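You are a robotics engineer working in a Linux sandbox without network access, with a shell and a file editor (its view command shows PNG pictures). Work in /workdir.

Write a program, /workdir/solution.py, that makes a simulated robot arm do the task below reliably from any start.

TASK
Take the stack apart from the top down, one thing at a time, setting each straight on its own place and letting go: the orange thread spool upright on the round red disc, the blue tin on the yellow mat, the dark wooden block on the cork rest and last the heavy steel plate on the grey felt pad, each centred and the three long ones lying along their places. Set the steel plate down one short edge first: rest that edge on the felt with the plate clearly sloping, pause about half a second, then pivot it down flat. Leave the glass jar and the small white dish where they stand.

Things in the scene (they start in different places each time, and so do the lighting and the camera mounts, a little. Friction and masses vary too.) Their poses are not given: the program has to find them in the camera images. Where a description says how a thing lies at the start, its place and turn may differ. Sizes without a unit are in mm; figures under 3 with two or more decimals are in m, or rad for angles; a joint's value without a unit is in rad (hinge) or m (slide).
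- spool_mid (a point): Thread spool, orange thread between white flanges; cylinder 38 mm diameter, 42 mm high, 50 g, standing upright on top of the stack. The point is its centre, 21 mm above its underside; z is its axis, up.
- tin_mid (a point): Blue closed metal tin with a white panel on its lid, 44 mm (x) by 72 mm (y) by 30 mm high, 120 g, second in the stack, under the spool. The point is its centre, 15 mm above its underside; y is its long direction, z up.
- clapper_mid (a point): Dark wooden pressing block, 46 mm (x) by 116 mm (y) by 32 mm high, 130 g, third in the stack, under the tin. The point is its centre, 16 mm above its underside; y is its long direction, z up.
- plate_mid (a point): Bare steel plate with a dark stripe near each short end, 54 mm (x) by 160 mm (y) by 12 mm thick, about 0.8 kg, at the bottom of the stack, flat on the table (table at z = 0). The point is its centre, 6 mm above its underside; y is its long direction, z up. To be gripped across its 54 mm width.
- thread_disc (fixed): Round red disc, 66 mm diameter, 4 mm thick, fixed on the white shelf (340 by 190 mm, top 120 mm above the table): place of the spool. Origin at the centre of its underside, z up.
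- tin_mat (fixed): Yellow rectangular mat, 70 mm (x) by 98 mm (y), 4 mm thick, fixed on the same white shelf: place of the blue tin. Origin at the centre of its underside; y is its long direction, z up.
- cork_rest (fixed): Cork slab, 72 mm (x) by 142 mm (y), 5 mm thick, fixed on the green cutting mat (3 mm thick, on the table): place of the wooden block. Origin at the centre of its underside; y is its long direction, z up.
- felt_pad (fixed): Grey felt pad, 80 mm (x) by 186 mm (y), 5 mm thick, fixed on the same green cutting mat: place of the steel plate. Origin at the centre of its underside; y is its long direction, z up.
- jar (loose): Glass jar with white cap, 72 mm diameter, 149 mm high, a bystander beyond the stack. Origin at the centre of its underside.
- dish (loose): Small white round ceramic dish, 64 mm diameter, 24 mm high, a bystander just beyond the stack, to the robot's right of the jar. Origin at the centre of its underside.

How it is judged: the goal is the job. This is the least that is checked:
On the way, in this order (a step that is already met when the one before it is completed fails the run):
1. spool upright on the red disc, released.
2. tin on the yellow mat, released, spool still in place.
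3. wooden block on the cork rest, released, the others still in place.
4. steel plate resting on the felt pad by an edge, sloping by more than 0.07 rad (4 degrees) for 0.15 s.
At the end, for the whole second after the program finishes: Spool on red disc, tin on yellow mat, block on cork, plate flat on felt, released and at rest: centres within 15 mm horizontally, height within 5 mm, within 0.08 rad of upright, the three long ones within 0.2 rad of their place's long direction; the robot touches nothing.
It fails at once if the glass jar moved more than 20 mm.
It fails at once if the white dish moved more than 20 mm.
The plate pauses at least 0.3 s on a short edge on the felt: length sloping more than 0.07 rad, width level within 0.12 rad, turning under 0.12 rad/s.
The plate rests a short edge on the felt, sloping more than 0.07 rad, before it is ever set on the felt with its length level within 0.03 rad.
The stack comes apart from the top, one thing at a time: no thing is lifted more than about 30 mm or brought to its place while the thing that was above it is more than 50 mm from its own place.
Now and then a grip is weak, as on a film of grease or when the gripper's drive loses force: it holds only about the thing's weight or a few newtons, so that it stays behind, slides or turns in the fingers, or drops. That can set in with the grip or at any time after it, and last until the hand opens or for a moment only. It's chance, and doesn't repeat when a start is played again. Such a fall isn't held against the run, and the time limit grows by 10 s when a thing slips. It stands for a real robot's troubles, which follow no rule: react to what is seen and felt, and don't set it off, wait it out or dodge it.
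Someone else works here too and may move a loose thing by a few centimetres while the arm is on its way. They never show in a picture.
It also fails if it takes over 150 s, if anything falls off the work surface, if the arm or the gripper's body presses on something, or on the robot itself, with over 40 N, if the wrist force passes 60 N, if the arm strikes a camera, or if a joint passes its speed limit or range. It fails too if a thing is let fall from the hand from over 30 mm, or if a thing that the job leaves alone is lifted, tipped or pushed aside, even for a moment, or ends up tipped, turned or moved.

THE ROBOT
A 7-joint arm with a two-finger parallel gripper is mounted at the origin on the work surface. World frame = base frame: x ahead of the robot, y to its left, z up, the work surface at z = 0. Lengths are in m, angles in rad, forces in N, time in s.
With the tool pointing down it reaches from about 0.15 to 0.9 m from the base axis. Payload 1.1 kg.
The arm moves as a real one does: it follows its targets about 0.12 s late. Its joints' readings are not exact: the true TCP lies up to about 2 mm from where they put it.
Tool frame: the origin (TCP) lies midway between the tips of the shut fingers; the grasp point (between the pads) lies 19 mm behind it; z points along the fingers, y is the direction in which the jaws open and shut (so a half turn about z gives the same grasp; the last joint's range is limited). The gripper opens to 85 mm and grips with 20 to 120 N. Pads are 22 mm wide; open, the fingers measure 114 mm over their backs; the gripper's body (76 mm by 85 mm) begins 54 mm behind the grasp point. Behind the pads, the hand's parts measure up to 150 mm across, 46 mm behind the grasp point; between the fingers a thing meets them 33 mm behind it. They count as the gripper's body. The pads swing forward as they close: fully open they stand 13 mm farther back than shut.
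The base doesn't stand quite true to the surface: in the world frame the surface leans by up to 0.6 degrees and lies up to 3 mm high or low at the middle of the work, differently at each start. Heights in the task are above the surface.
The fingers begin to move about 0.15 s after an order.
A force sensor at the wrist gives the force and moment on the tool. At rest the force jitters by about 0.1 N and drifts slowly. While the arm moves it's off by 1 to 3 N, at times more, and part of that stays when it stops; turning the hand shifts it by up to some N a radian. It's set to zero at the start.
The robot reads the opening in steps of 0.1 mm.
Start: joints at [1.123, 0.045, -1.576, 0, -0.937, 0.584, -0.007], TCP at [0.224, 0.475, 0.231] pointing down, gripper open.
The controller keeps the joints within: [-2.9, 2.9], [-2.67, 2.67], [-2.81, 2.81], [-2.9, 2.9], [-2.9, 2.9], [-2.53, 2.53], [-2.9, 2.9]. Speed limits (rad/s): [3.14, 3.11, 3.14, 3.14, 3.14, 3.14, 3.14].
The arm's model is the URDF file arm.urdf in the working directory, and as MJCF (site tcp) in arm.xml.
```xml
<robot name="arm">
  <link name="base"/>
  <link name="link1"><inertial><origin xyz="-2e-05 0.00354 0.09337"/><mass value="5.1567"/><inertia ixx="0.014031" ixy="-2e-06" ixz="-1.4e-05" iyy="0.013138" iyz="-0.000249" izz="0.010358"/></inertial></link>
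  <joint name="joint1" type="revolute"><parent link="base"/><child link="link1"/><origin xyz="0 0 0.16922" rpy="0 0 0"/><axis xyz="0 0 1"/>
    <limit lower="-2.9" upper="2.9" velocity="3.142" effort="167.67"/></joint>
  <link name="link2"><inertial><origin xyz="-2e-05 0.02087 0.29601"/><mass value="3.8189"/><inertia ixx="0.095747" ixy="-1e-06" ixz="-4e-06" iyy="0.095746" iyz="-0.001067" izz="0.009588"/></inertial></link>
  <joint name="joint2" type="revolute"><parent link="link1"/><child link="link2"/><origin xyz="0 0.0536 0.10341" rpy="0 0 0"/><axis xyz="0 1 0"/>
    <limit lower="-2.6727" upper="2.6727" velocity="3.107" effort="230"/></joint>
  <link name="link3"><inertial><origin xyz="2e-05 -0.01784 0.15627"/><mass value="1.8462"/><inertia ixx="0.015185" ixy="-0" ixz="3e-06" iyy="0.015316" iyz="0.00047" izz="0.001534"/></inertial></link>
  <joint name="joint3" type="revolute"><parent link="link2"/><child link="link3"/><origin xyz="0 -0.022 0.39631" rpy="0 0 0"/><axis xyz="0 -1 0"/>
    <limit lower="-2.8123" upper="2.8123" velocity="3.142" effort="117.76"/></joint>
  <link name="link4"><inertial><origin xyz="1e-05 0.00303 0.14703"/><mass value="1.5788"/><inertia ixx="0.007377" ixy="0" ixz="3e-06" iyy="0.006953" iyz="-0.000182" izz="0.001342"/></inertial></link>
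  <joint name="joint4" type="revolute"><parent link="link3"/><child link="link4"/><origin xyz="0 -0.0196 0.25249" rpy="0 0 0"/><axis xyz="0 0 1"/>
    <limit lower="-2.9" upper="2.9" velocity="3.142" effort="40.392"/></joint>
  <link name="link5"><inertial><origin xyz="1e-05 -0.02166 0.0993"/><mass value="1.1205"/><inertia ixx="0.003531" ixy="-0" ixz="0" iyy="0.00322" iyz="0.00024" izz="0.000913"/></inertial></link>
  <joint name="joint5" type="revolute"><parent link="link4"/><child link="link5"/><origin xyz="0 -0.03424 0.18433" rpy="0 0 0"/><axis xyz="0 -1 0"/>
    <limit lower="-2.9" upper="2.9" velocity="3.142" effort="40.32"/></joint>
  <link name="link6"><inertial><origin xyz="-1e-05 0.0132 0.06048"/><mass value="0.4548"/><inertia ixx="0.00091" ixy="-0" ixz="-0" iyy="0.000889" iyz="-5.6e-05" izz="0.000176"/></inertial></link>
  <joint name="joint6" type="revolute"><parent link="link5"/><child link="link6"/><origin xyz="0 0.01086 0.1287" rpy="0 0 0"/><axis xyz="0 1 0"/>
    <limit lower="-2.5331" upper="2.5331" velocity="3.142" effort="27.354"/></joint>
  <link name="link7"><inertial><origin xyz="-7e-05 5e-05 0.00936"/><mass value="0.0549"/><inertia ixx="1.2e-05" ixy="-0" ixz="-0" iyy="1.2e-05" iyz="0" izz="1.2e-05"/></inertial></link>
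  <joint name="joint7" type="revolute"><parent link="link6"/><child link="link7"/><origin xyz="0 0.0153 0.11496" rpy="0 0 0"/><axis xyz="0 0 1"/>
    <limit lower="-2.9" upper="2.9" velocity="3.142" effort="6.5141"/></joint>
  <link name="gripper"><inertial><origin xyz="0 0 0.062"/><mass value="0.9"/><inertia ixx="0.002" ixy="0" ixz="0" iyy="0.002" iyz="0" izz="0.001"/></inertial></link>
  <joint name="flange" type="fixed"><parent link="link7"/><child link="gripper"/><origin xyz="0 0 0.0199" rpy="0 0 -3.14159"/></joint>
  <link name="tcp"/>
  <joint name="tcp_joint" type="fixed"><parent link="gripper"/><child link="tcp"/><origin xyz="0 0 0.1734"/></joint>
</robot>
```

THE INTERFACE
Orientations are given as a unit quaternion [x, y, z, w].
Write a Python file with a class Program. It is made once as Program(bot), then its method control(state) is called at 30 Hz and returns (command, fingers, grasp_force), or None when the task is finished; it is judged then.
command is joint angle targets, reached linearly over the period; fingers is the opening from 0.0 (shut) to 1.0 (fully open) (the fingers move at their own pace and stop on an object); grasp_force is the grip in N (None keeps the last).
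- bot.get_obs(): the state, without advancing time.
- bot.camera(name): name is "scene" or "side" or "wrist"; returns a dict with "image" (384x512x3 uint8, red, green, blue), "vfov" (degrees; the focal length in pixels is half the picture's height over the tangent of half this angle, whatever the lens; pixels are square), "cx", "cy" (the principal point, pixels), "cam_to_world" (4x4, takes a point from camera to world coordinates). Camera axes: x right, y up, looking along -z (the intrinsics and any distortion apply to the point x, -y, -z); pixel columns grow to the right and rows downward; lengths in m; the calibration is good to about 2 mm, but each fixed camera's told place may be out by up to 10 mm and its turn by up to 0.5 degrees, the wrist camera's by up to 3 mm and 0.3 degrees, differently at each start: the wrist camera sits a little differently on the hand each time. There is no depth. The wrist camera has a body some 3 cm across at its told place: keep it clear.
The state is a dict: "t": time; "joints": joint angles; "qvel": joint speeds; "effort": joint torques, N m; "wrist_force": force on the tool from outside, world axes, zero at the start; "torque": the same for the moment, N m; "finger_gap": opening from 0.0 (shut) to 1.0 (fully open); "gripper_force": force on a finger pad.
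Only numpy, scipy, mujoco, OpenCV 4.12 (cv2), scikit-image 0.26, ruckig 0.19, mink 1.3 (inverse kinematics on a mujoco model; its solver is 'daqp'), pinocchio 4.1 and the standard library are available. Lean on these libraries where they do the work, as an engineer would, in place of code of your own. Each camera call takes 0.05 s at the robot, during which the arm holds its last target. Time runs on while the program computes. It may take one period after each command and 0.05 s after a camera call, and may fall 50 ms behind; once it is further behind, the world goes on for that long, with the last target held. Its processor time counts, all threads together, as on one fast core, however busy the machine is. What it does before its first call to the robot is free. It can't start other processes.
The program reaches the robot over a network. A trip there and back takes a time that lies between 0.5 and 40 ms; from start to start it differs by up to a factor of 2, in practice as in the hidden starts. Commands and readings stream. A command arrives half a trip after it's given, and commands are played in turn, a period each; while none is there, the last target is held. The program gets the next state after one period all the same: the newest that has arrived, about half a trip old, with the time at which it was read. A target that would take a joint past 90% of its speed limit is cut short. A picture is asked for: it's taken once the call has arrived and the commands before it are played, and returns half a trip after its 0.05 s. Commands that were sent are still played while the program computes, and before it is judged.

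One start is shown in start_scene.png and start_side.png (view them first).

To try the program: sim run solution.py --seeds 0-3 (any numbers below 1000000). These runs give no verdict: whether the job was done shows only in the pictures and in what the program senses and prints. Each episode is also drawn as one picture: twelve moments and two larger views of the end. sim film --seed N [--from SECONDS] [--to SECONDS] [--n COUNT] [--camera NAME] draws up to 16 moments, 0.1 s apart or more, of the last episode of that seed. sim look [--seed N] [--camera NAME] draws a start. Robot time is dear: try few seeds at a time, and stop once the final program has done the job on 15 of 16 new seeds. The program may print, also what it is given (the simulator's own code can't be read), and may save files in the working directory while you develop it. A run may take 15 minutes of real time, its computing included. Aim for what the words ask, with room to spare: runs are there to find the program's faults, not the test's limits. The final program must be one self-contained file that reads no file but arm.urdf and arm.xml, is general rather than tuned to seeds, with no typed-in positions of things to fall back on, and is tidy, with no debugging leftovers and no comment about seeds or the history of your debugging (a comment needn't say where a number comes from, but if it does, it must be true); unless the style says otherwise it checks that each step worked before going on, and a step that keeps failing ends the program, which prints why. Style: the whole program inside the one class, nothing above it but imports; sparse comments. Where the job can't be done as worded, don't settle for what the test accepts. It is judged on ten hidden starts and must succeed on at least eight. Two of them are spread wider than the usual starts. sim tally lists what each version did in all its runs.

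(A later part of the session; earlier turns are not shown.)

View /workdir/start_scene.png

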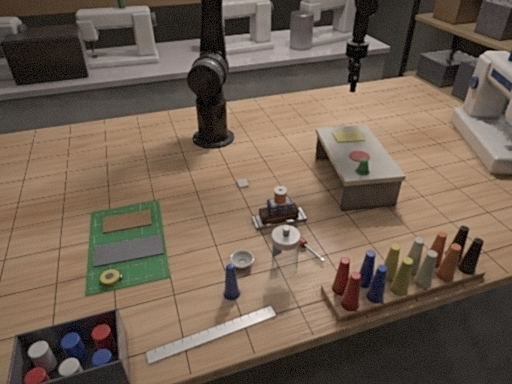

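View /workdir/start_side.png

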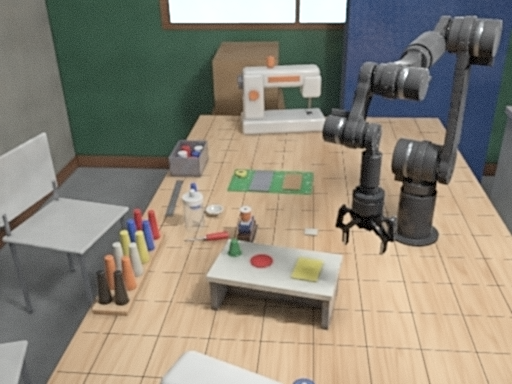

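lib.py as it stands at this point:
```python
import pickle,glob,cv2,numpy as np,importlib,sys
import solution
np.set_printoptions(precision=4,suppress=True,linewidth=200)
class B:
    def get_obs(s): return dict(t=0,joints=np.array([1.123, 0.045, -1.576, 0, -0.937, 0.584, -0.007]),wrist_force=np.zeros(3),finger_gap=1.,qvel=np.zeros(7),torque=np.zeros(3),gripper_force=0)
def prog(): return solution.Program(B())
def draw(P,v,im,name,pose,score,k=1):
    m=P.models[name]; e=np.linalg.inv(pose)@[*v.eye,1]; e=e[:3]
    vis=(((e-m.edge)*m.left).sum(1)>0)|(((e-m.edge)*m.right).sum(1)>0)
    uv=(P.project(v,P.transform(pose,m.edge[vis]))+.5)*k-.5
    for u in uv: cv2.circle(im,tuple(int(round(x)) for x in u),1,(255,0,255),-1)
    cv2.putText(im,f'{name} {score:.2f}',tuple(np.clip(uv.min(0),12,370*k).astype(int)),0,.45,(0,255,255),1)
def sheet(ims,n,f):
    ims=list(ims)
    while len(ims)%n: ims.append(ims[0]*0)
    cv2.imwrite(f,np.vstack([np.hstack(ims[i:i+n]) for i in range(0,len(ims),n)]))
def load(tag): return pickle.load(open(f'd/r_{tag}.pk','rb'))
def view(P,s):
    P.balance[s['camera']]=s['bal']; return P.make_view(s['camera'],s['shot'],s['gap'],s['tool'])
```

```bash
cd /workdir; cat > tr.py <<'E'
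from lib import *
r=load(sys.argv[1]); P=prog(); t0,t1=float(sys.argv[2]),float(sys.argv[3]); k=int(sys.argv[4]) if len(sys.argv)>4 else 3
for st,h,q,o,held in [l for l in r['log'] if t0<=l[0]['t']<=t1][::k]:
    m=P.to_hand(P.forward(st['joints']))
    print('%.2f z %.1f meas %.1f dxy %.1f p %.3f'%(st['t'],h[2]*1e3,m[2]*1e3,np.linalg.norm(h[:2]-m[:2])*1e3,m[4]),'F',st['wrist_force'].round(1),'M',st['torque'].round(2),'gap %.1f/%.0f gf %.0f'%(st['finger_gap']*85,o*1e3,st['gripper_force']),held)
E
python tr.py 13149 28.8 30.4; echo; python tr.py 23899 65.5 79.5; python tr.py 23899 40 44
```

```text
28.82 z 51.3 meas 58.7 dxy 0.2 p -0.000 F [-0.  -0.5 -0.3] M [-0.   -0.01 -0.  ] gap 68.0/68 gf 0 None
28.93 z 46.4 meas 53.7 dxy 0.1 p -0.000 F [ 0.6 -0.   0.2] M [-0.   -0.02 -0.01] gap 68.0/68 gf 0 None
29.02 z 43.6 meas 48.7 dxy 0.0 p -0.000 F [0.7 0.7 0.5] M [ 0.01 -0.   -0.01] gap 68.0/68 gf 0 None
29.12 z 43.6 meas 44.6 dxy 0.4 p 0.000 F [ 0.8 -0.1 -0. ] M [-0.01 -0.02 -0.  ] gap 68.0/68 gf 0 None
29.23 z 43.6 meas 43.3 dxy 0.4 p 0.000 F [ 0.1 -0.4 -0.2] M [-0.01 -0.01 -0.01] gap 68.0/68 gf 0 None
29.32 z 43.6 meas 43.4 dxy 0.1 p 0.000 F [ 0.5 -0.2  0.2] M [ 0.02 -0.01 -0.  ] gap 68.0/0 gf 0 None
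29.43 z 43.6 meas 43.4 dxy 0.0 p -0.000 F [0.4 0.  0. ] M [-0.   -0.01  0.01] gap 68.0/0 gf 0 None
29.52 z 43.6 meas 43.4 dxy 0.0 p -0.000 F [ 0.4  0.  -0.1] M [-0.01 -0.01  0.  ] gap 57.5/0 gf 0 None
29.62 z 43.6 meas 43.7 dxy 0.3 p -0.000 F [ 1.  -1.3 17.6] M [-0.51 -0.12  0.1 ] gap 43.2/0 gf 60 None
29.73 z 43.6 meas 43.9 dxy 1.2 p -0.001 F [ 0.2 -0.2 21.3] M [0.3  0.44 0.01] gap 43.2/0 gf 57 None
29.82 z 44.3 meas 43.9 dxy 1.2 p -0.001 F [ 0.2 -0.1 21.3] M [0.3  0.46 0.  ] gap 43.2/0 gf 57 tin
29.93 z 48.8 meas 43.9 dxy 1.2 p -0.001 F [ 0.2 -0.2 21.2] M [0.3  0.45 0.02] gap 43.2/0 gf 57 tin
30.02 z 56.1 meas 44.3 dxy 0.9 p -0.001 F [1.9 0.  0.8] M [-0.   -0.2  -0.01] gap 43.2/0 gf 47 tin
30.12 z 47.6 meas 46.9 dxy 2.1 p 0.003 F [-0.7  0.2 -0.3] M [-0.    0.06 -0.  ] gap 43.2/0 gf 46 tin
30.23 z 47.6 meas 48.5 dxy 1.4 p 0.002 F [ 0.1  0.3 -1.4] M [ 0.    0.03 -0.  ] gap 43.2/65 gf 46 None
30.32 z 47.6 meas 48.6 dxy 0.8 p 0.002 F [ 0.2  0.1 -0.3] M [-0.    0.01 -0.01] gap 44.6/65 gf 0 None

65.50 z -0.5 meas -0.8 dxy 0.5 p -0.001 F [0.1 1.6 0.3] M [ 0.01  0.01 -0.02] gap 78.0/78 gf 0 None
65.60 z -1.0 meas -0.7 dxy 0.2 p -0.000 F [0.3 1.7 0.3] M [ 0.01 -0.01 -0.02] gap 78.0/78 gf 0 None
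65.70 z -1.8 meas -0.7 dxy 0.1 p 0.000 F [0.3 2.  0.4] M [ 0.01  0.01 -0.02] gap 78.0/78 gf 0 None
65.80 z -2.6 meas -1.0 dxy 0.5 p 0.001 F [0.4 1.6 0.4] M [ 0.01 -0.   -0.03] gap 78.0/78 gf 0 None
65.90 z -3.4 meas -2.0 dxy 0.2 p 0.000 F [0.3 1.4 0.1] M [ 0.01  0.01 -0.  ] gap 78.0/78 gf 0 None
66.00 z -4.2 meas -2.9 dxy 0.0 p -0.000 F [0.3 1.3 0.3] M [ 0.    0.   -0.02] gap 78.0/78 gf 0 None
66.10 z -5.0 meas -3.8 dxy 0.0 p -0.000 F [0.1 1.3 0.3] M [ 0.02 -0.   -0.04] gap 78.0/78 gf 0 None
66.20 z -5.8 meas -4.6 dxy 0.0 p -0.000 F [0.3 1.6 0.2] M [-0.   -0.01 -0.03] gap 78.0/78 gf 0 None
66.30 z -6.6 meas -5.4 dxy 0.0 p -0.000 F [0.4 1.6 0.4] M [ 0.01 -0.01 -0.02] gap 78.0/78 gf 0 None
66.40 z -7.4 meas -6.2 dxy 0.0 p -0.000 F [0.3 1.5 0.5] M [ 0.03  0.   -0.02] gap 78.0/78 gf 0 None
66.50 z -8.2 meas -7.0 dxy 0.0 p -0.000 F [0.3 1.4 0.5] M [ 0.01 -0.01 -0.02] gap 78.0/78 gf 0 None
66.60 z -9.0 meas -7.8 dxy 0.0 p -0.000 F [0.3 1.7 0.5] M [ 0.02  0.01 -0.03] gap 78.0/78 gf 0 None
66.70 z -9.8 meas -8.6 dxy 0.0 p -0.000 F [0.3 1.7 0.2] M [ 0.01 -0.   -0.02] gap 78.0/78 gf 0 None
66.85 z -10.6 meas -9.6 dxy 0.1 p -0.000 F [0.1 1.7 0.2] M [ 0.01  0.   -0.03] gap 78.0/78 gf 0 None
66.95 z -10.2 meas -10.1 dxy 0.0 p -0.000 F [-1.7  1.7  8.5] M [-0.28  0.56 -0.11] gap 78.0/78 gf 4 None
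67.05 z -10.2 meas -10.1 dxy 0.1 p -0.000 F [-2.9  1.8 12.1] M [-0.37  0.81 -0.15] gap 78.0/78 gf 6 None
67.15 z -9.8 meas -10.1 dxy 0.1 p -0.000 F [-2.8  1.9 12.2] M [-0.38  0.81 -0.15] gap 78.0/78 gf 6 None
67.25 z -6.1 meas -10.1 dxy 0.1 p -0.000 F [-2.9  1.9 12.2] M [-0.38  0.81 -0.14] gap 78.0/78 gf 6 None
67.35 z -2.5 meas -10.0 dxy 0.0 p -0.000 F [1.3 1.4 1.6] M [-0.07 -0.14  0.02] gap 78.0/78 gf 1 None
67.45 z -2.1 meas -8.6 dxy 2.1 p -0.003 F [ 0.3  1.  -0.2] M [-0.   -0.   -0.02] gap 78.0/78 gf 0 None
67.55 z -2.1 meas -6.4 dxy 2.5 p -0.004 F [0.2 1.8 0.2] M [ 0.02  0.01 -0.02] gap 78.0/78 gf 0 None
67.65 z -2.1 meas -4.5 dxy 1.1 p -0.001 F [0.1 1.6 0.3] M [ 0.02 -0.   -0.03] gap 78.0/78 gf 0 None
67.75 z -2.1 meas -3.4 dxy 0.5 p -0.000 F [0.4 1.6 0.2] M [ 0.   -0.   -0.03] gap 78.0/0 gf 0 None
67.85 z -2.1 meas -2.9 dxy 0.3 p -0.000 F [0.7 1.8 0.3] M [ 0.01 -0.   -0.03] gap 78.0/0 gf 0 None
67.95 z -2.1 meas -2.5 dxy 0.1 p 0.000 F [0.4 1.7 0.3] M [ 0.01  0.01 -0.02] gap 67.7/0 gf 0 None
68.05 z -2.1 meas -2.1 dxy 0.3 p 0.001 F [ 1.7  1.6 15.3] M [-0.84  0.29 -0.06] gap 53.3/0 gf 11 None
68.15 z -2.1 meas -1.1 dxy 0.5 p -0.000 F [ 0.6  1.5 -6.8] M [-0.01 -0.08 -0.03] gap 50.6/0 gf 116 None
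68.25 z -1.9 meas -1.1 dxy 0.5 p -0.000 F [ 0.6  1.6 -6.6] M [ 0.01 -0.07 -0.03] gap 50.6/0 gf 116 plate
68.35 z 1.1 meas -1.1 dxy 0.5 p -0.000 F [ 0.9  1.7 -6.5] M [ 0.02 -0.12 -0.04] gap 50.6/0 gf 116 plate
68.45 z 7.9 meas -0.9 dxy 0.8 p -0.003 F [ 0.8  1.8 -9.2] M [-0.02 -0.04 -0.02] gap 50.6/0 gf 116 plate
68.55 z 14.7 meas 2.1 dxy 3.2 p -0.006 F [-0.7  1.8 -9.3] M [ 0.    0.08 -0.02] gap 50.6/0 gf 116 plate
68.65 z 17.7 meas 9.5 dxy 2.4 p -0.004 F [-0.7  2.3 -8.3] M [ 0.01  0.05 -0.01] gap 50.6/0 gf 116 plate
68.75 z 17.9 meas 16.1 dxy 0.2 p 0.001 F [ 0.7  1.4 -7.3] M [-0.01 -0.06 -0.02] gap 50.6/0 gf 116 plate
68.85 z 17.9 meas 18.2 dxy 0.7 p 0.002 F [ 0.2  1.3 -7.9] M [-0.   -0.02 -0.01] gap 50.6/0 gf 116 plate
68.95 z 17.9 meas 18.1 dxy 0.2 p 0.000 F [-0.2  1.6 -8.6] M [ 0.01  0.04 -0.02] gap 50.6/0 gf 116 plate
69.10 z 19.8 meas 18.1 dxy 0.2 p 0.000 F [ 0.1  1.4 -8.5] M [ 0.    0.01 -0.02] gap 50.6/0 gf 116 plate
69.20 z 27.6 meas 18.3 dxy 0.6 p -0.001 F [ 0.3  1.8 -9.2] M [ 0.01 -0.01 -0.02] gap 50.6/0 gf 116 plate
69.30 z 42.3 meas 22.4 dxy 1.8 p -0.004 F [  0.2   1.4 -10.6] M [-0.    0.03 -0.03] gap 50.6/0 gf 116 plate
69.40 z 63.6 meas 33.9 dxy 1.7 p -0.004 F [  0.1   1.2 -10.3] M [ 0.01  0.01 -0.03] gap 50.6/0 gf 116 plate
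69.50 z 88.2 meas 52.7 dxy 1.0 p -0.003 F [ -0.6   2.9 -10. ] M [-0.   -0.02 -0.02] gap 50.6/0 gf 116 plate
69.60 z 113.1 meas 76.1 dxy 0.4 p -0.001 F [-0.   0.9 -9.3] M [ 0.01 -0.   -0.02] gap 50.6/0 gf 116 plate
69.70 z 138.1 meas 101.3 dxy 0.2 p 0.000 F [ 0.6  2.  -8.8] M [-0.   -0.01 -0.01] gap 50.6/0 gf 116 plate
69.80 z 163.0 meas 126.5 dxy 0.3 p 0.001 F [-0.3  2.3 -8.6] M [ 0.   -0.   -0.01] gap 50.6/0 gf 116 plate
69.90 z 187.0 meas 151.4 dxy 0.2 p 0.001 F [-0.8  2.1 -9.3] M [-0.   -0.01 -0.02] gap 50.6/0 gf 116 plate
70.00 z 206.3 meas 175.9 dxy 0.2 p 0.001 F [ 0.4  1.7 -7.9] M [-0.01  0.01 -0.  ] gap 50.6/0 gf 116 plate
70.10 z 218.7 meas 198.0 dxy 0.8 p 0.003 F [ 1.   1.4 -7.5] M [ 0.   -0.   -0.03] gap 50.6/0 gf 116 plate
70.20 z 224.2 meas 214.2 dxy 4.2 p 0.004 F [ 0.3  2.2 -7.4] M [ 0.   -0.   -0.02] gap 50.6/0 gf 116 plate
70.30 z 225.0 meas 222.8 dxy 13.0 p 0.004 F [ 0.6  0.8 -7.2] M [-0.14 -0.03 -0.02] gap 50.6/0 gf 116 plate
70.40 z 225.0 meas 225.8 dxy 23.2 p 0.004 F [-0.5  0.8 -8.4] M [-0.13  0.09 -0.03] gap 50.6/0 gf 116 plate
70.50 z 225.0 meas 227.8 dxy 32.8 p 0.009 F [ 1.5  0.4 -8.1] M [-0.15 -0.05 -0.02] gap 50.6/0 gf 116 plate
70.60 z 225.0 meas 227.6 dxy 37.4 p 0.013 F [ 0.5  0.  -8.5] M [-0.08  0.05 -0.01] gap 50.6/0 gf 116 plate
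70.70 z 225.0 meas 227.5 dxy 38.0 p 0.022 F [ 0.1  1.7 -9.2] M [ 0.01  0.03 -0.03] gap 50.6/0 gf 116 plate
70.80 z 225.0 meas 227.7 dxy 37.9 p 0.032 F [ 0.9  2.1 -8. ] M [ 0.05  0.06 -0.02] gap 50.6/0 gf 116 plate
70.90 z 225.0 meas 227.7 dxy 37.8 p 0.043 F [-0.1  0.8 -8.9] M [ 0.06  0.08 -0.03] gap 50.6/0 gf 116 plate
71.00 z 225.0 meas 227.8 dxy 37.8 p 0.053 F [ 0.3  1.1 -9.1] M [ 0.09  0.09 -0.03] gap 50.6/0 gf 116 plate
71.10 z 225.0 meas 227.9 dxy 38.0 p 0.064 F [-0.4 -0.8 -8.4] M [ 0.11  0.15 -0.01] gap 50.6/0 gf 116 plate
71.20 z 225.0 meas 227.4 dxy 38.1 p 0.074 F [-0.1 -0.6 -9.5] M [ 0.11  0.17 -0.02] gap 50.6/0 gf 116 plate
71.30 z 225.0 meas 227.7 dxy 37.8 p 0.084 F [ 0.   0.4 -7.6] M [ 0.16  0.09 -0.  ] gap 50.6/0 gf 116 plate
71.40 z 225.0 meas 227.8 dxy 37.7 p 0.093 F [ 0.2  1.7 -8.4] M [ 0.17  0.11 -0.01] gap 50.6/0 gf 116 plate
71.50 z 225.0 meas 227.8 dxy 37.7 p 0.102 F [ 1.1  2.3 -8.3] M [ 0.19  0.14 -0.03] gap 50.6/0 gf 116 plate
71.60 z 225.0 meas 227.8 dxy 37.7 p 0.112 F [ 1.1  1.7 -8.4] M [ 0.22  0.13 -0.02] gap 50.6/0 gf 116 plate
71.70 z 225.0 meas 227.9 dxy 37.7 p 0.121 F [ 1. -0. -8.] M [ 0.25  0.11 -0.02] gap 50.6/0 gf 116 plate
71.80 z 225.0 meas 227.9 dxy 37.7 p 0.130 F [ 0.1  0.1 -8.1] M [ 0.28  0.11 -0.02] gap 50.6/0 gf 116 plate
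71.90 z 225.0 meas 228.0 dxy 37.6 p 0.139 F [ 1.2  0.8 -7.1] M [ 0.3   0.11 -0.01] gap 50.6/0 gf 116 plate
72.00 z 225.0 meas 228.1 dxy 37.6 p 0.148 F [ 1.1  0.2 -9.9] M [ 0.33  0.09 -0.02] gap 50.6/0 gf 116 plate
72.10 z 225.0 meas 228.2 dxy 37.5 p 0.158 F [ 0.1  0.6 -7.6] M [0.38 0.08 0.  ] gap 50.6/0 gf 116 plate
72.20 z 225.0 meas 228.3 dxy 35.9 p 0.168 F [ 0.5  0.4 -9.4] M [ 0.4   0.08 -0.02] gap 50.6/0 gf 116 plate
72.30 z 225.0 meas 228.4 dxy 29.4 p 0.178 F [ 0.9  1.5 -9.3] M [ 0.5   0.07 -0.02] gap 50.6/0 gf 116 plate
72.40 z 224.2 meas 228.2 dxy 19.4 p 0.186 F [-0.   0.6 -8.9] M [ 0.56  0.03 -0.01] gap 50.6/0 gf 116 plate
72.50 z 218.6 meas 227.5 dxy 8.9 p 0.191 F [-0.7  2.1 -7.9] M [ 0.61  0.04 -0.02] gap 50.6/0 gf 116 plate
72.60 z 206.2 meas 224.4 dxy 2.7 p 0.195 F [-0.5  1.6 -6.8] M [ 0.51  0.06 -0.02] gap 50.6/0 gf 116 plate
72.70 z 186.8 meas 216.6 dxy 1.2 p 0.197 F [ 0.8  0.5 -6.9] M [ 0.37  0.03 -0.03] gap 50.6/0 gf 116 plate
72.80 z 162.6 meas 200.5 dxy 1.6 p 0.195 F [-0.2  1.6 -6.4] M [ 0.49 -0.03  0.01] gap 50.6/0 gf 116 plate
72.90 z 137.6 meas 177.9 dxy 0.7 p 0.197 F [ 0.4 -0.1 -7.7] M [ 0.44  0.   -0.01] gap 50.6/0 gf 116 plate
73.00 z 112.6 meas 153.0 dxy 0.2 p 0.198 F [-0.2  0.6 -9.1] M [ 0.45  0.   -0.01] gap 50.6/0 gf 116 plate
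73.10 z 88.5 meas 127.9 dxy 0.4 p 0.198 F [ 0.2  0.1 -7.2] M [ 0.46  0.01 -0.01] gap 50.6/0 gf 116 plate
73.20 z 69.1 meas 103.1 dxy 0.9 p 0.198 F [ 0.6  1.3 -9.7] M [ 0.47 -0.01  0.  ] gap 50.6/0 gf 116 plate
73.30 z 56.6 meas 80.9 dxy 1.5 p 0.199 F [ 1.7  0.6 -9.5] M [ 0.49  0.   -0.01] gap 50.6/0 gf 116 plate
73.40 z 51.0 meas 64.5 dxy 1.9 p 0.200 F [-0.2  0.8 -9.1] M [ 0.47  0.02 -0.01] gap 50.6/0 gf 116 plate
73.50 z 50.2 meas 54.9 dxy 1.6 p 0.199 F [ 0.6  0.5 -9.8] M [ 0.49  0.01 -0.01] gap 50.6/0 gf 116 plate
73.60 z 50.2 meas 51.6 dxy 1.0 p 0.197 F [ 0.   1.  -8.8] M [ 0.46  0.   -0.  ] gap 50.6/0 gf 116 plate
73.70 z 50.2 meas 51.4 dxy 1.0 p 0.196 F [ 0.6  0.7 -8.4] M [ 0.47 -0.01 -0.  ] gap 50.6/0 gf 116 plate
73.86 z 49.5 meas 51.3 dxy 1.0 p 0.196 F [ 0.5  0.6 -8.6] M [ 0.44 -0.01 -0.01] gap 50.6/0 gf 116 plate
73.96 z 45.5 meas 50.6 dxy 0.7 p 0.196 F [ 0.2  0.8 -8.2] M [ 0.44  0.   -0.02] gap 50.6/0 gf 116 plate
74.06 z 40.7 meas 47.6 dxy 0.3 p 0.199 F [-0.2  0.7 -7.5] M [ 0.49  0.01 -0.  ] gap 50.6/0 gf 116 plate
74.16 z 35.9 meas 42.0 dxy 1.8 p 0.208 F [ 0.4  0.3 -8.1] M [ 0.45 -0.03  0.01] gap 50.6/0 gf 116 plate
74.26 z 33.0 meas 35.9 dxy 3.3 p 0.217 F [ 1.   0.2 -9. ] M [ 0.45 -0.   -0.  ] gap 50.6/0 gf 116 plate
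74.36 z 32.8 meas 31.9 dxy 2.8 p 0.222 F [-0.1  0.9 -9.5] M [ 0.52  0.02 -0.  ] gap 50.6/0 gf 116 plate
74.46 z 32.8 meas 31.3 dxy 1.5 p 0.222 F [-0.   0.6 -8.8] M [ 0.53 -0.   -0.01] gap 50.6/0 gf 116 plate
74.56 z 32.5 meas 31.9 dxy 0.6 p 0.221 F [ 0.4  0.6 -8.4] M [ 0.52 -0.02  0.01] gap 50.6/0 gf 116 plate
74.66 z 31.7 meas 32.1 dxy 0.3 p 0.221 F [ 0.2  0.5 -8.4] M [ 0.51  0.01 -0.01] gap 50.6/0 gf 116 plate
74.76 z 30.9 meas 32.1 dxy 0.1 p 0.220 F [ 0.1  0.5 -8.4] M [ 0.49 -0.   -0.01] gap 50.6/0 gf 116 plate
74.86 z 30.1 meas 32.1 dxy 0.6 p 0.219 F [ 0.2  0.6 -8.2] M [ 0.5  0.  -0. ] gap 50.6/0 gf 116 plate
74.96 z 29.3 meas 31.6 dxy 1.0 p 0.219 F [ 0.1  0.7 -8.1] M [ 0.5  -0.01 -0.01] gap 50.6/0 gf 116 plate
75.06 z 28.5 meas 30.9 dxy 1.3 p 0.218 F [ 0.2  0.5 -8.2] M [ 0.5  -0.01 -0.  ] gap 50.6/0 gf 116 plate
75.16 z 27.7 meas 30.3 dxy 1.6 p 0.218 F [ 0.3  0.7 -8.5] M [ 0.49  0.01 -0.02] gap 50.6/0 gf 116 plate
75.26 z 26.9 meas 29.5 dxy 1.8 p 0.218 F [ 0.7  0.9 -8.2] M [ 0.52 -0.01  0.  ] gap 50.6/0 gf 116 plate
75.36 z 26.1 meas 28.2 dxy 1.0 p 0.219 F [ 0.4  0.6 -8.6] M [ 0.5   0.02 -0.01] gap 50.6/0 gf 116 plate
75.46 z 25.3 meas 27.0 dxy 0.3 p 0.220 F [ 0.3  0.6 -8.1] M [ 0.49 -0.01 -0.  ] gap 50.6/0 gf 116 plate
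75.56 z 24.5 meas 25.9 dxy 0.1 p 0.221 F [ 0.3  0.5 -8.1] M [ 0.48  0.   -0.  ] gap 50.6/0 gf 116 plate
75.66 z 23.7 meas 25.0 dxy 0.1 p 0.220 F [ 0.6  0.8 -8.2] M [ 0.51 -0.01 -0.  ] gap 50.6/0 gf 116 plate
75.76 z 22.9 meas 24.2 dxy 0.1 p 0.220 F [ 0.4  0.6 -7.4] M [ 0.49 -0.01 -0.01] gap 50.6/0 gf 116 plate
75.86 z 23.6 meas 23.5 dxy 0.1 p 0.220 F [ 0.1  0.5 -6.1] M [0.5  0.04 0.  ] gap 50.6/0 gf 116 plate
75.96 z 23.6 meas 23.4 dxy 0.1 p 0.220 F [ 0.3  0.3 -5.7] M [ 0.51  0.03 -0.01] gap 50.6/0 gf 116 plate
76.06 z 23.6 meas 23.4 dxy 0.1 p 0.220 F [ 0.2  0.3 -5.7] M [ 0.5   0.04 -0.01] gap 50.6/0 gf 116 plate
76.16 z 23.6 meas 23.4 dxy 0.1 p 0.220 F [ 0.1  0.2 -5.8] M [0.52 0.03 0.01] gap 50.6/0 gf 116 plate
76.26 z 23.5 meas 23.4 dxy 0.1 p 0.220 F [ 0.1  0.3 -5.8] M [0.51 0.03 0.  ] gap 50.6/0 gf 116 plate
76.36 z 23.5 meas 23.4 dxy 0.1 p 0.220 F [ 0.2  0.3 -5.8] M [ 0.5   0.04 -0.  ] gap 50.6/0 gf 116 plate
76.46 z 23.5 meas 23.4 dxy 0.1 p 0.220 F [ 0.1  0.3 -5.7] M [0.52 0.04 0.01] gap 50.6/0 gf 116 plate
76.56 z 23.5 meas 23.4 dxy 0.1 p 0.220 F [ 0.2  0.3 -5.7] M [ 0.51  0.04 -0.  ] gap 50.6/0 gf 116 plate
76.66 z 23.4 meas 23.4 dxy 0.1 p 0.220 F [ 0.2  0.3 -5.8] M [ 0.51  0.04 -0.  ] gap 50.6/0 gf 116 plate
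76.76 z 23.2 meas 23.4 dxy 0.2 p 0.220 F [ 0.2  0.5 -5.5] M [0.53 0.03 0.01] gap 50.6/0 gf 116 plate
76.86 z 22.7 meas 22.6 dxy 0.2 p 0.220 F [ 1.2 -0.3 -3.7] M [ 0.52 -0.16 -0.03] gap 50.6/0 gf 116 plate
76.96 z 22.0 meas 21.2 dxy 0.1 p 0.217 F [ 0.6  0.5 -1.8] M [ 0.71 -0.   -0.01] gap 50.6/0 gf 116 plate
77.06 z 21.1 meas 20.9 dxy 0.3 p 0.207 F [ 0.8  0.2 -2.3] M [ 0.59 -0.15 -0.05] gap 50.6/0 gf 116 plate
77.16 z 20.1 meas 20.5 dxy 0.5 p 0.193 F [ 1.4  0.8 -4. ] M [ 0.68 -0.16 -0.05] gap 50.6/0 gf 116 plate
77.26 z 18.9 meas 19.8 dxy 0.4 p 0.178 F [ 0.5  1.2 -5.4] M [ 0.65 -0.07 -0.02] gap 50.6/0 gf 116 plate
77.36 z 17.7 meas 18.8 dxy 0.6 p 0.163 F [ 0.1  1.7 -5.4] M [ 0.6  -0.01 -0.  ] gap 50.6/0 gf 116 plate
77.46 z 16.5 meas 17.8 dxy 0.6 p 0.148 F [ 0.1  1.2 -6.2] M [0.54 0.02 0.02] gap 50.6/0 gf 116 plate
77.56 z 15.3 meas 16.7 dxy 0.6 p 0.134 F [-0.3  1.  -6.3] M [0.47 0.06 0.  ] gap 50.6/0 gf 116 plate
77.66 z 14.1 meas 15.6 dxy 0.6 p 0.119 F [ 0.1  0.3 -6.5] M [0.38 0.06 0.02] gap 50.6/0 gf 116 plate
77.76 z 12.8 meas 14.4 dxy 0.5 p 0.104 F [-0.3 -0.3 -7.1] M [0.31 0.09 0.01] gap 50.6/0 gf 116 plate
77.86 z 11.5 meas 13.2 dxy 0.4 p 0.089 F [-0.2  0.4 -6.2] M [0.25 0.06 0.02] gap 50.6/0 gf 116 plate
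77.96 z 10.3 meas 12.0 dxy 0.3 p 0.073 F [ 0.   0.4 -6.5] M [0.24 0.05 0.01] gap 50.6/0 gf 116 plate
78.06 z 9.2 meas 10.8 dxy 0.3 p 0.058 F [-0.1  0.1 -6.4] M [0.19 0.04 0.01] gap 50.6/0 gf 116 plate
78.16 z 8.3 meas 9.7 dxy 0.3 p 0.044 F [ 0.1  0.1 -6.8] M [0.19 0.04 0.  ] gap 50.6/0 gf 116 plate
78.26 z 7.8 meas 8.7 dxy 0.3 p 0.033 F [ 0.3  0.2 -6.5] M [ 0.2   0.06 -0.  ] gap 50.6/0 gf 116 plate
78.36 z 7.6 meas 8.1 dxy 0.3 p 0.026 F [-0.   0.1 -6. ] M [0.14 0.07 0.02] gap 50.6/0 gf 116 plate
78.46 z 7.6 meas 7.7 dxy 0.2 p 0.022 F [ 0.1 -0.1 -5.7] M [0.15 0.06 0.02] gap 50.6/0 gf 116 plate
78.56 z 7.6 meas 7.6 dxy 0.2 p 0.020 F [ 0.1  0.  -5.8] M [0.14 0.04 0.02] gap 50.6/0 gf 116 plate
78.66 z 7.6 meas 7.6 dxy 0.3 p 0.020 F [ 0.2 -0.1 -6. ] M [0.13 0.04 0.01] gap 50.6/73 gf 116 None
78.76 z 7.6 meas 7.6 dxy 0.4 p 0.020 F [ 0.2 -0.1 -6.1] M [0.12 0.05 0.01] gap 50.6/73 gf 116 None
78.86 z 7.6 meas 7.7 dxy 0.5 p 0.019 F [0.5 0.1 0.8] M [ 0.03  0.   -0.  ] gap 56.4/73 gf 0 None
78.96 z 7.6 meas 8.3 dxy 0.9 p 0.018 F [0.3 0.5 0.8] M [ 0.03 -0.01 -0.  ] gap 70.6/73 gf 0 None
79.06 z 7.6 meas 8.4 dxy 1.0 p 0.018 F [0.5 0.5 0.3] M [0.01 0.   0.01] gap 72.6/73 gf 0 None
79.16 z 7.9 meas 8.4 dxy 1.0 p 0.018 F [0.6 0.5 0.2] M [0.03 0.01 0.01] gap 72.6/73 gf 0 None
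79.26 z 13.3 meas 8.5 dxy 1.0 p 0.018 F [0.6 0.4 0.2] M [ 0.01  0.01 -0.01] gap 72.6/73 gf 0 None
79.36 z 27.1 meas 10.2 dxy 0.9 p 0.017 F [0.7 0.7 0.3] M [ 0.06 -0.03 -0.  ] gap 72.6/73 gf 0 None
79.46 z 43.3 meas 18.1 dxy 2.5 p 0.023 F [-0.3  0.7 -0.2] M [ 0.    0.01 -0.01] gap 72.6/73 gf 0 None
40.02 z 157.0 meas 157.2 dxy 0.5 p -0.098 F [-1.9  1.3 -1. ] M [ 0.08  0.02 -0.03] gap 43.1/0 gf 48 tin
40.17 z 155.4 meas 157.2 dxy 0.8 p -0.098 F [-2.   1.6 -1. ] M [ 0.08  0.02 -0.03] gap 43.1/0 gf 48 tin
40.27 z 152.0 meas 156.6 dxy 1.0 p -0.098 F [-1.5  1.7 -0.5] M [ 0.1   0.01 -0.03] gap 43.1/0 gf 48 tin
40.38 z 148.5 meas 152.4 dxy 1.5 p -0.085 F [-1.8  1.4 -0.9] M [ 0.07  0.03 -0.03] gap 43.1/0 gf 48 tin
40.48 z 145.1 meas 148.6 dxy 1.1 p -0.057 F [-1.8  1.5 -1.2] M [ 0.08  0.04 -0.04] gap 43.1/0 gf 48 tin
40.58 z 142.5 meas 145.5 dxy 0.8 p -0.032 F [-1.9  1.2 -1.7] M [ 0.01  0.01 -0.04] gap 43.1/0 gf 48 tin
40.67 z 142.3 meas 142.5 dxy 1.1 p -0.015 F [-1.9  0.9 -1.4] M [-0.02  0.02 -0.04] gap 43.1/0 gf 48 tin
40.77 z 142.3 meas 141.3 dxy 0.8 p -0.008 F [-1.9  1.6 -1.2] M [ 0.03  0.01 -0.04] gap 43.1/0 gf 48 tin
40.88 z 142.1 meas 141.4 dxy 0.8 p -0.007 F [-1.8  1.6 -1. ] M [ 0.    0.01 -0.03] gap 43.1/0 gf 48 tin
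40.98 z 141.3 meas 141.4 dxy 0.8 p -0.007 F [-1.6  1.6 -0.9] M [ 0.01  0.02 -0.03] gap 43.1/0 gf 48 tin
41.08 z 140.5 meas 141.4 dxy 0.8 p -0.007 F [-1.8  1.5 -1. ] M [ 0.01  0.   -0.03] gap 43.1/0 gf 48 tin
41.17 z 139.7 meas 141.4 dxy 0.6 p -0.007 F [-1.5  1.3 -1.1] M [ 0.01  0.01 -0.03] gap 43.1/0 gf 48 tin
41.27 z 138.9 meas 141.4 dxy 0.3 p -0.008 F [-1.7  1.6 -0.9] M [ 0.03  0.02 -0.02] gap 43.1/0 gf 48 tin
41.38 z 138.1 meas 141.6 dxy 1.1 p -0.011 F [-1.8  1.3 -0.2] M [ 0.    0.02 -0.03] gap 43.1/0 gf 48 tin
41.48 z 137.3 meas 140.8 dxy 1.2 p -0.012 F [-2.1  1.2 -0.3] M [-0.01  0.01 -0.03] gap 43.1/0 gf 48 tin
41.58 z 136.5 meas 139.2 dxy 0.7 p -0.011 F [-2.   1.2 -0.7] M [ 0.    0.02 -0.02] gap 43.1/0 gf 48 tin
41.67 z 135.7 meas 137.6 dxy 0.4 p -0.010 F [-2.   1.6 -1.2] M [ 0.02  0.03 -0.03] gap 43.1/0 gf 48 tin
41.77 z 134.9 meas 136.4 dxy 0.3 p -0.009 F [-1.8  1.5 -0.8] M [ 0.    0.02 -0.02] gap 43.1/0 gf 48 tin
41.88 z 134.1 meas 135.4 dxy 0.2 p -0.009 F [-1.7  1.1 -0.8] M [-0.    0.   -0.02] gap 43.1/0 gf 48 tin
41.98 z 133.3 meas 134.5 dxy 0.2 p -0.009 F [-1.7  1.4 -0.7] M [ 0.01  0.02 -0.03] gap 43.1/0 gf 48 tin
42.08 z 132.5 meas 133.7 dxy 0.2 p -0.009 F [-2.   1.3 -0.6] M [-0.01  0.02 -0.03] gap 43.1/0 gf 48 tin
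42.17 z 131.7 meas 132.9 dxy 0.2 p -0.009 F [-1.8  1.3 -0.7] M [ 0.    0.02 -0.04] gap 43.1/0 gf 48 tin
42.27 z 130.9 meas 132.0 dxy 0.2 p -0.009 F [-1.6  1.4 -0.6] M [ 0.01  0.02 -0.03] gap 43.1/0 gf 48 tin
42.38 z 130.1 meas 131.2 dxy 0.2 p -0.009 F [-1.8  1.4 -0.8] M [ 0.03  0.02 -0.03] gap 43.1/0 gf 48 tin
42.48 z 129.3 meas 130.4 dxy 0.2 p -0.009 F [-1.6  1.3 -1. ] M [ 0.02 -0.01 -0.05] gap 43.1/0 gf 48 tin
42.58 z 128.5 meas 129.6 dxy 0.2 p -0.009 F [-1.8  1.6 -0.9] M [ 0.01  0.02 -0.05] gap 43.1/0 gf 48 tin
42.67 z 127.7 meas 128.8 dxy 0.2 p -0.009 F [-2.1  1.5 -0.9] M [ 0.02  0.01 -0.03] gap 43.1/0 gf 48 tin
42.77 z 126.9 meas 128.0 dxy 0.2 p -0.009 F [-2.   1.3 -1.2] M [ 0.01  0.01 -0.04] gap 43.1/0 gf 48 tin
42.88 z 126.1 meas 127.2 dxy 0.2 p -0.009 F [-2.   1.2 -1.2] M [ 0.01  0.03 -0.05] gap 43.1/0 gf 48 tin
42.98 z 125.3 meas 126.4 dxy 0.2 p -0.009 F [-1.8  1.3 -0.9] M [ 0.    0.02 -0.03] gap 43.1/0 gf 48 tin
43.08 z 124.5 meas 125.6 dxy 0.2 p -0.009 F [-2.   1.1 -1. ] M [ 0.01  0.01 -0.04] gap 43.1/0 gf 48 tin
43.17 z 123.7 meas 124.8 dxy 0.2 p -0.009 F [-2.   1.7 -0.9] M [ 0.02  0.01 -0.03] gap 43.1/0 gf 48 tin
43.27 z 124.1 meas 124.1 dxy 0.2 p -0.009 F [-2.2  1.3  2.4] M [ 0.1   0.16 -0.03] gap 43.1/0 gf 48 tin
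43.38 z 124.1 meas 124.0 dxy 0.2 p -0.009 F [-3.   1.8  4.4] M [ 0.2   0.34 -0.02] gap 43.1/0 gf 48 tin
43.48 z 124.1 meas 124.1 dxy 0.2 p -0.010 F [-2.9  1.7  4.1] M [ 0.15  0.33 -0.02] gap 43.1/65 gf 48 None
43.58 z 124.1 meas 124.1 dxy 0.2 p -0.010 F [-2.9  1.5  3.8] M [ 0.12  0.33 -0.02] gap 43.1/65 gf 48 None
43.67 z 124.1 meas 123.9 dxy 0.3 p -0.010 F [-2.   1.5 -0. ] M [ 0.01  0.02 -0.04] gap 53.8/65 gf 0 None
43.77 z 124.1 meas 124.0 dxy 0.3 p -0.010 F [-1.8  1.4  0.1] M [-0.01  0.02 -0.03] gap 65.0/65 gf 0 None
43.88 z 124.1 meas 124.0 dxy 0.3 p -0.010 F [-1.8  1.2  0.2] M [ 0.    0.01 -0.03] gap 65.2/65 gf 0 None
43.98 z 125.3 meas 124.0 dxy 0.3 p -0.010 F [-1.7  1.3  0.1] M [ 0.01  0.01 -0.03] gap 65.2/65 gf 0 None
```

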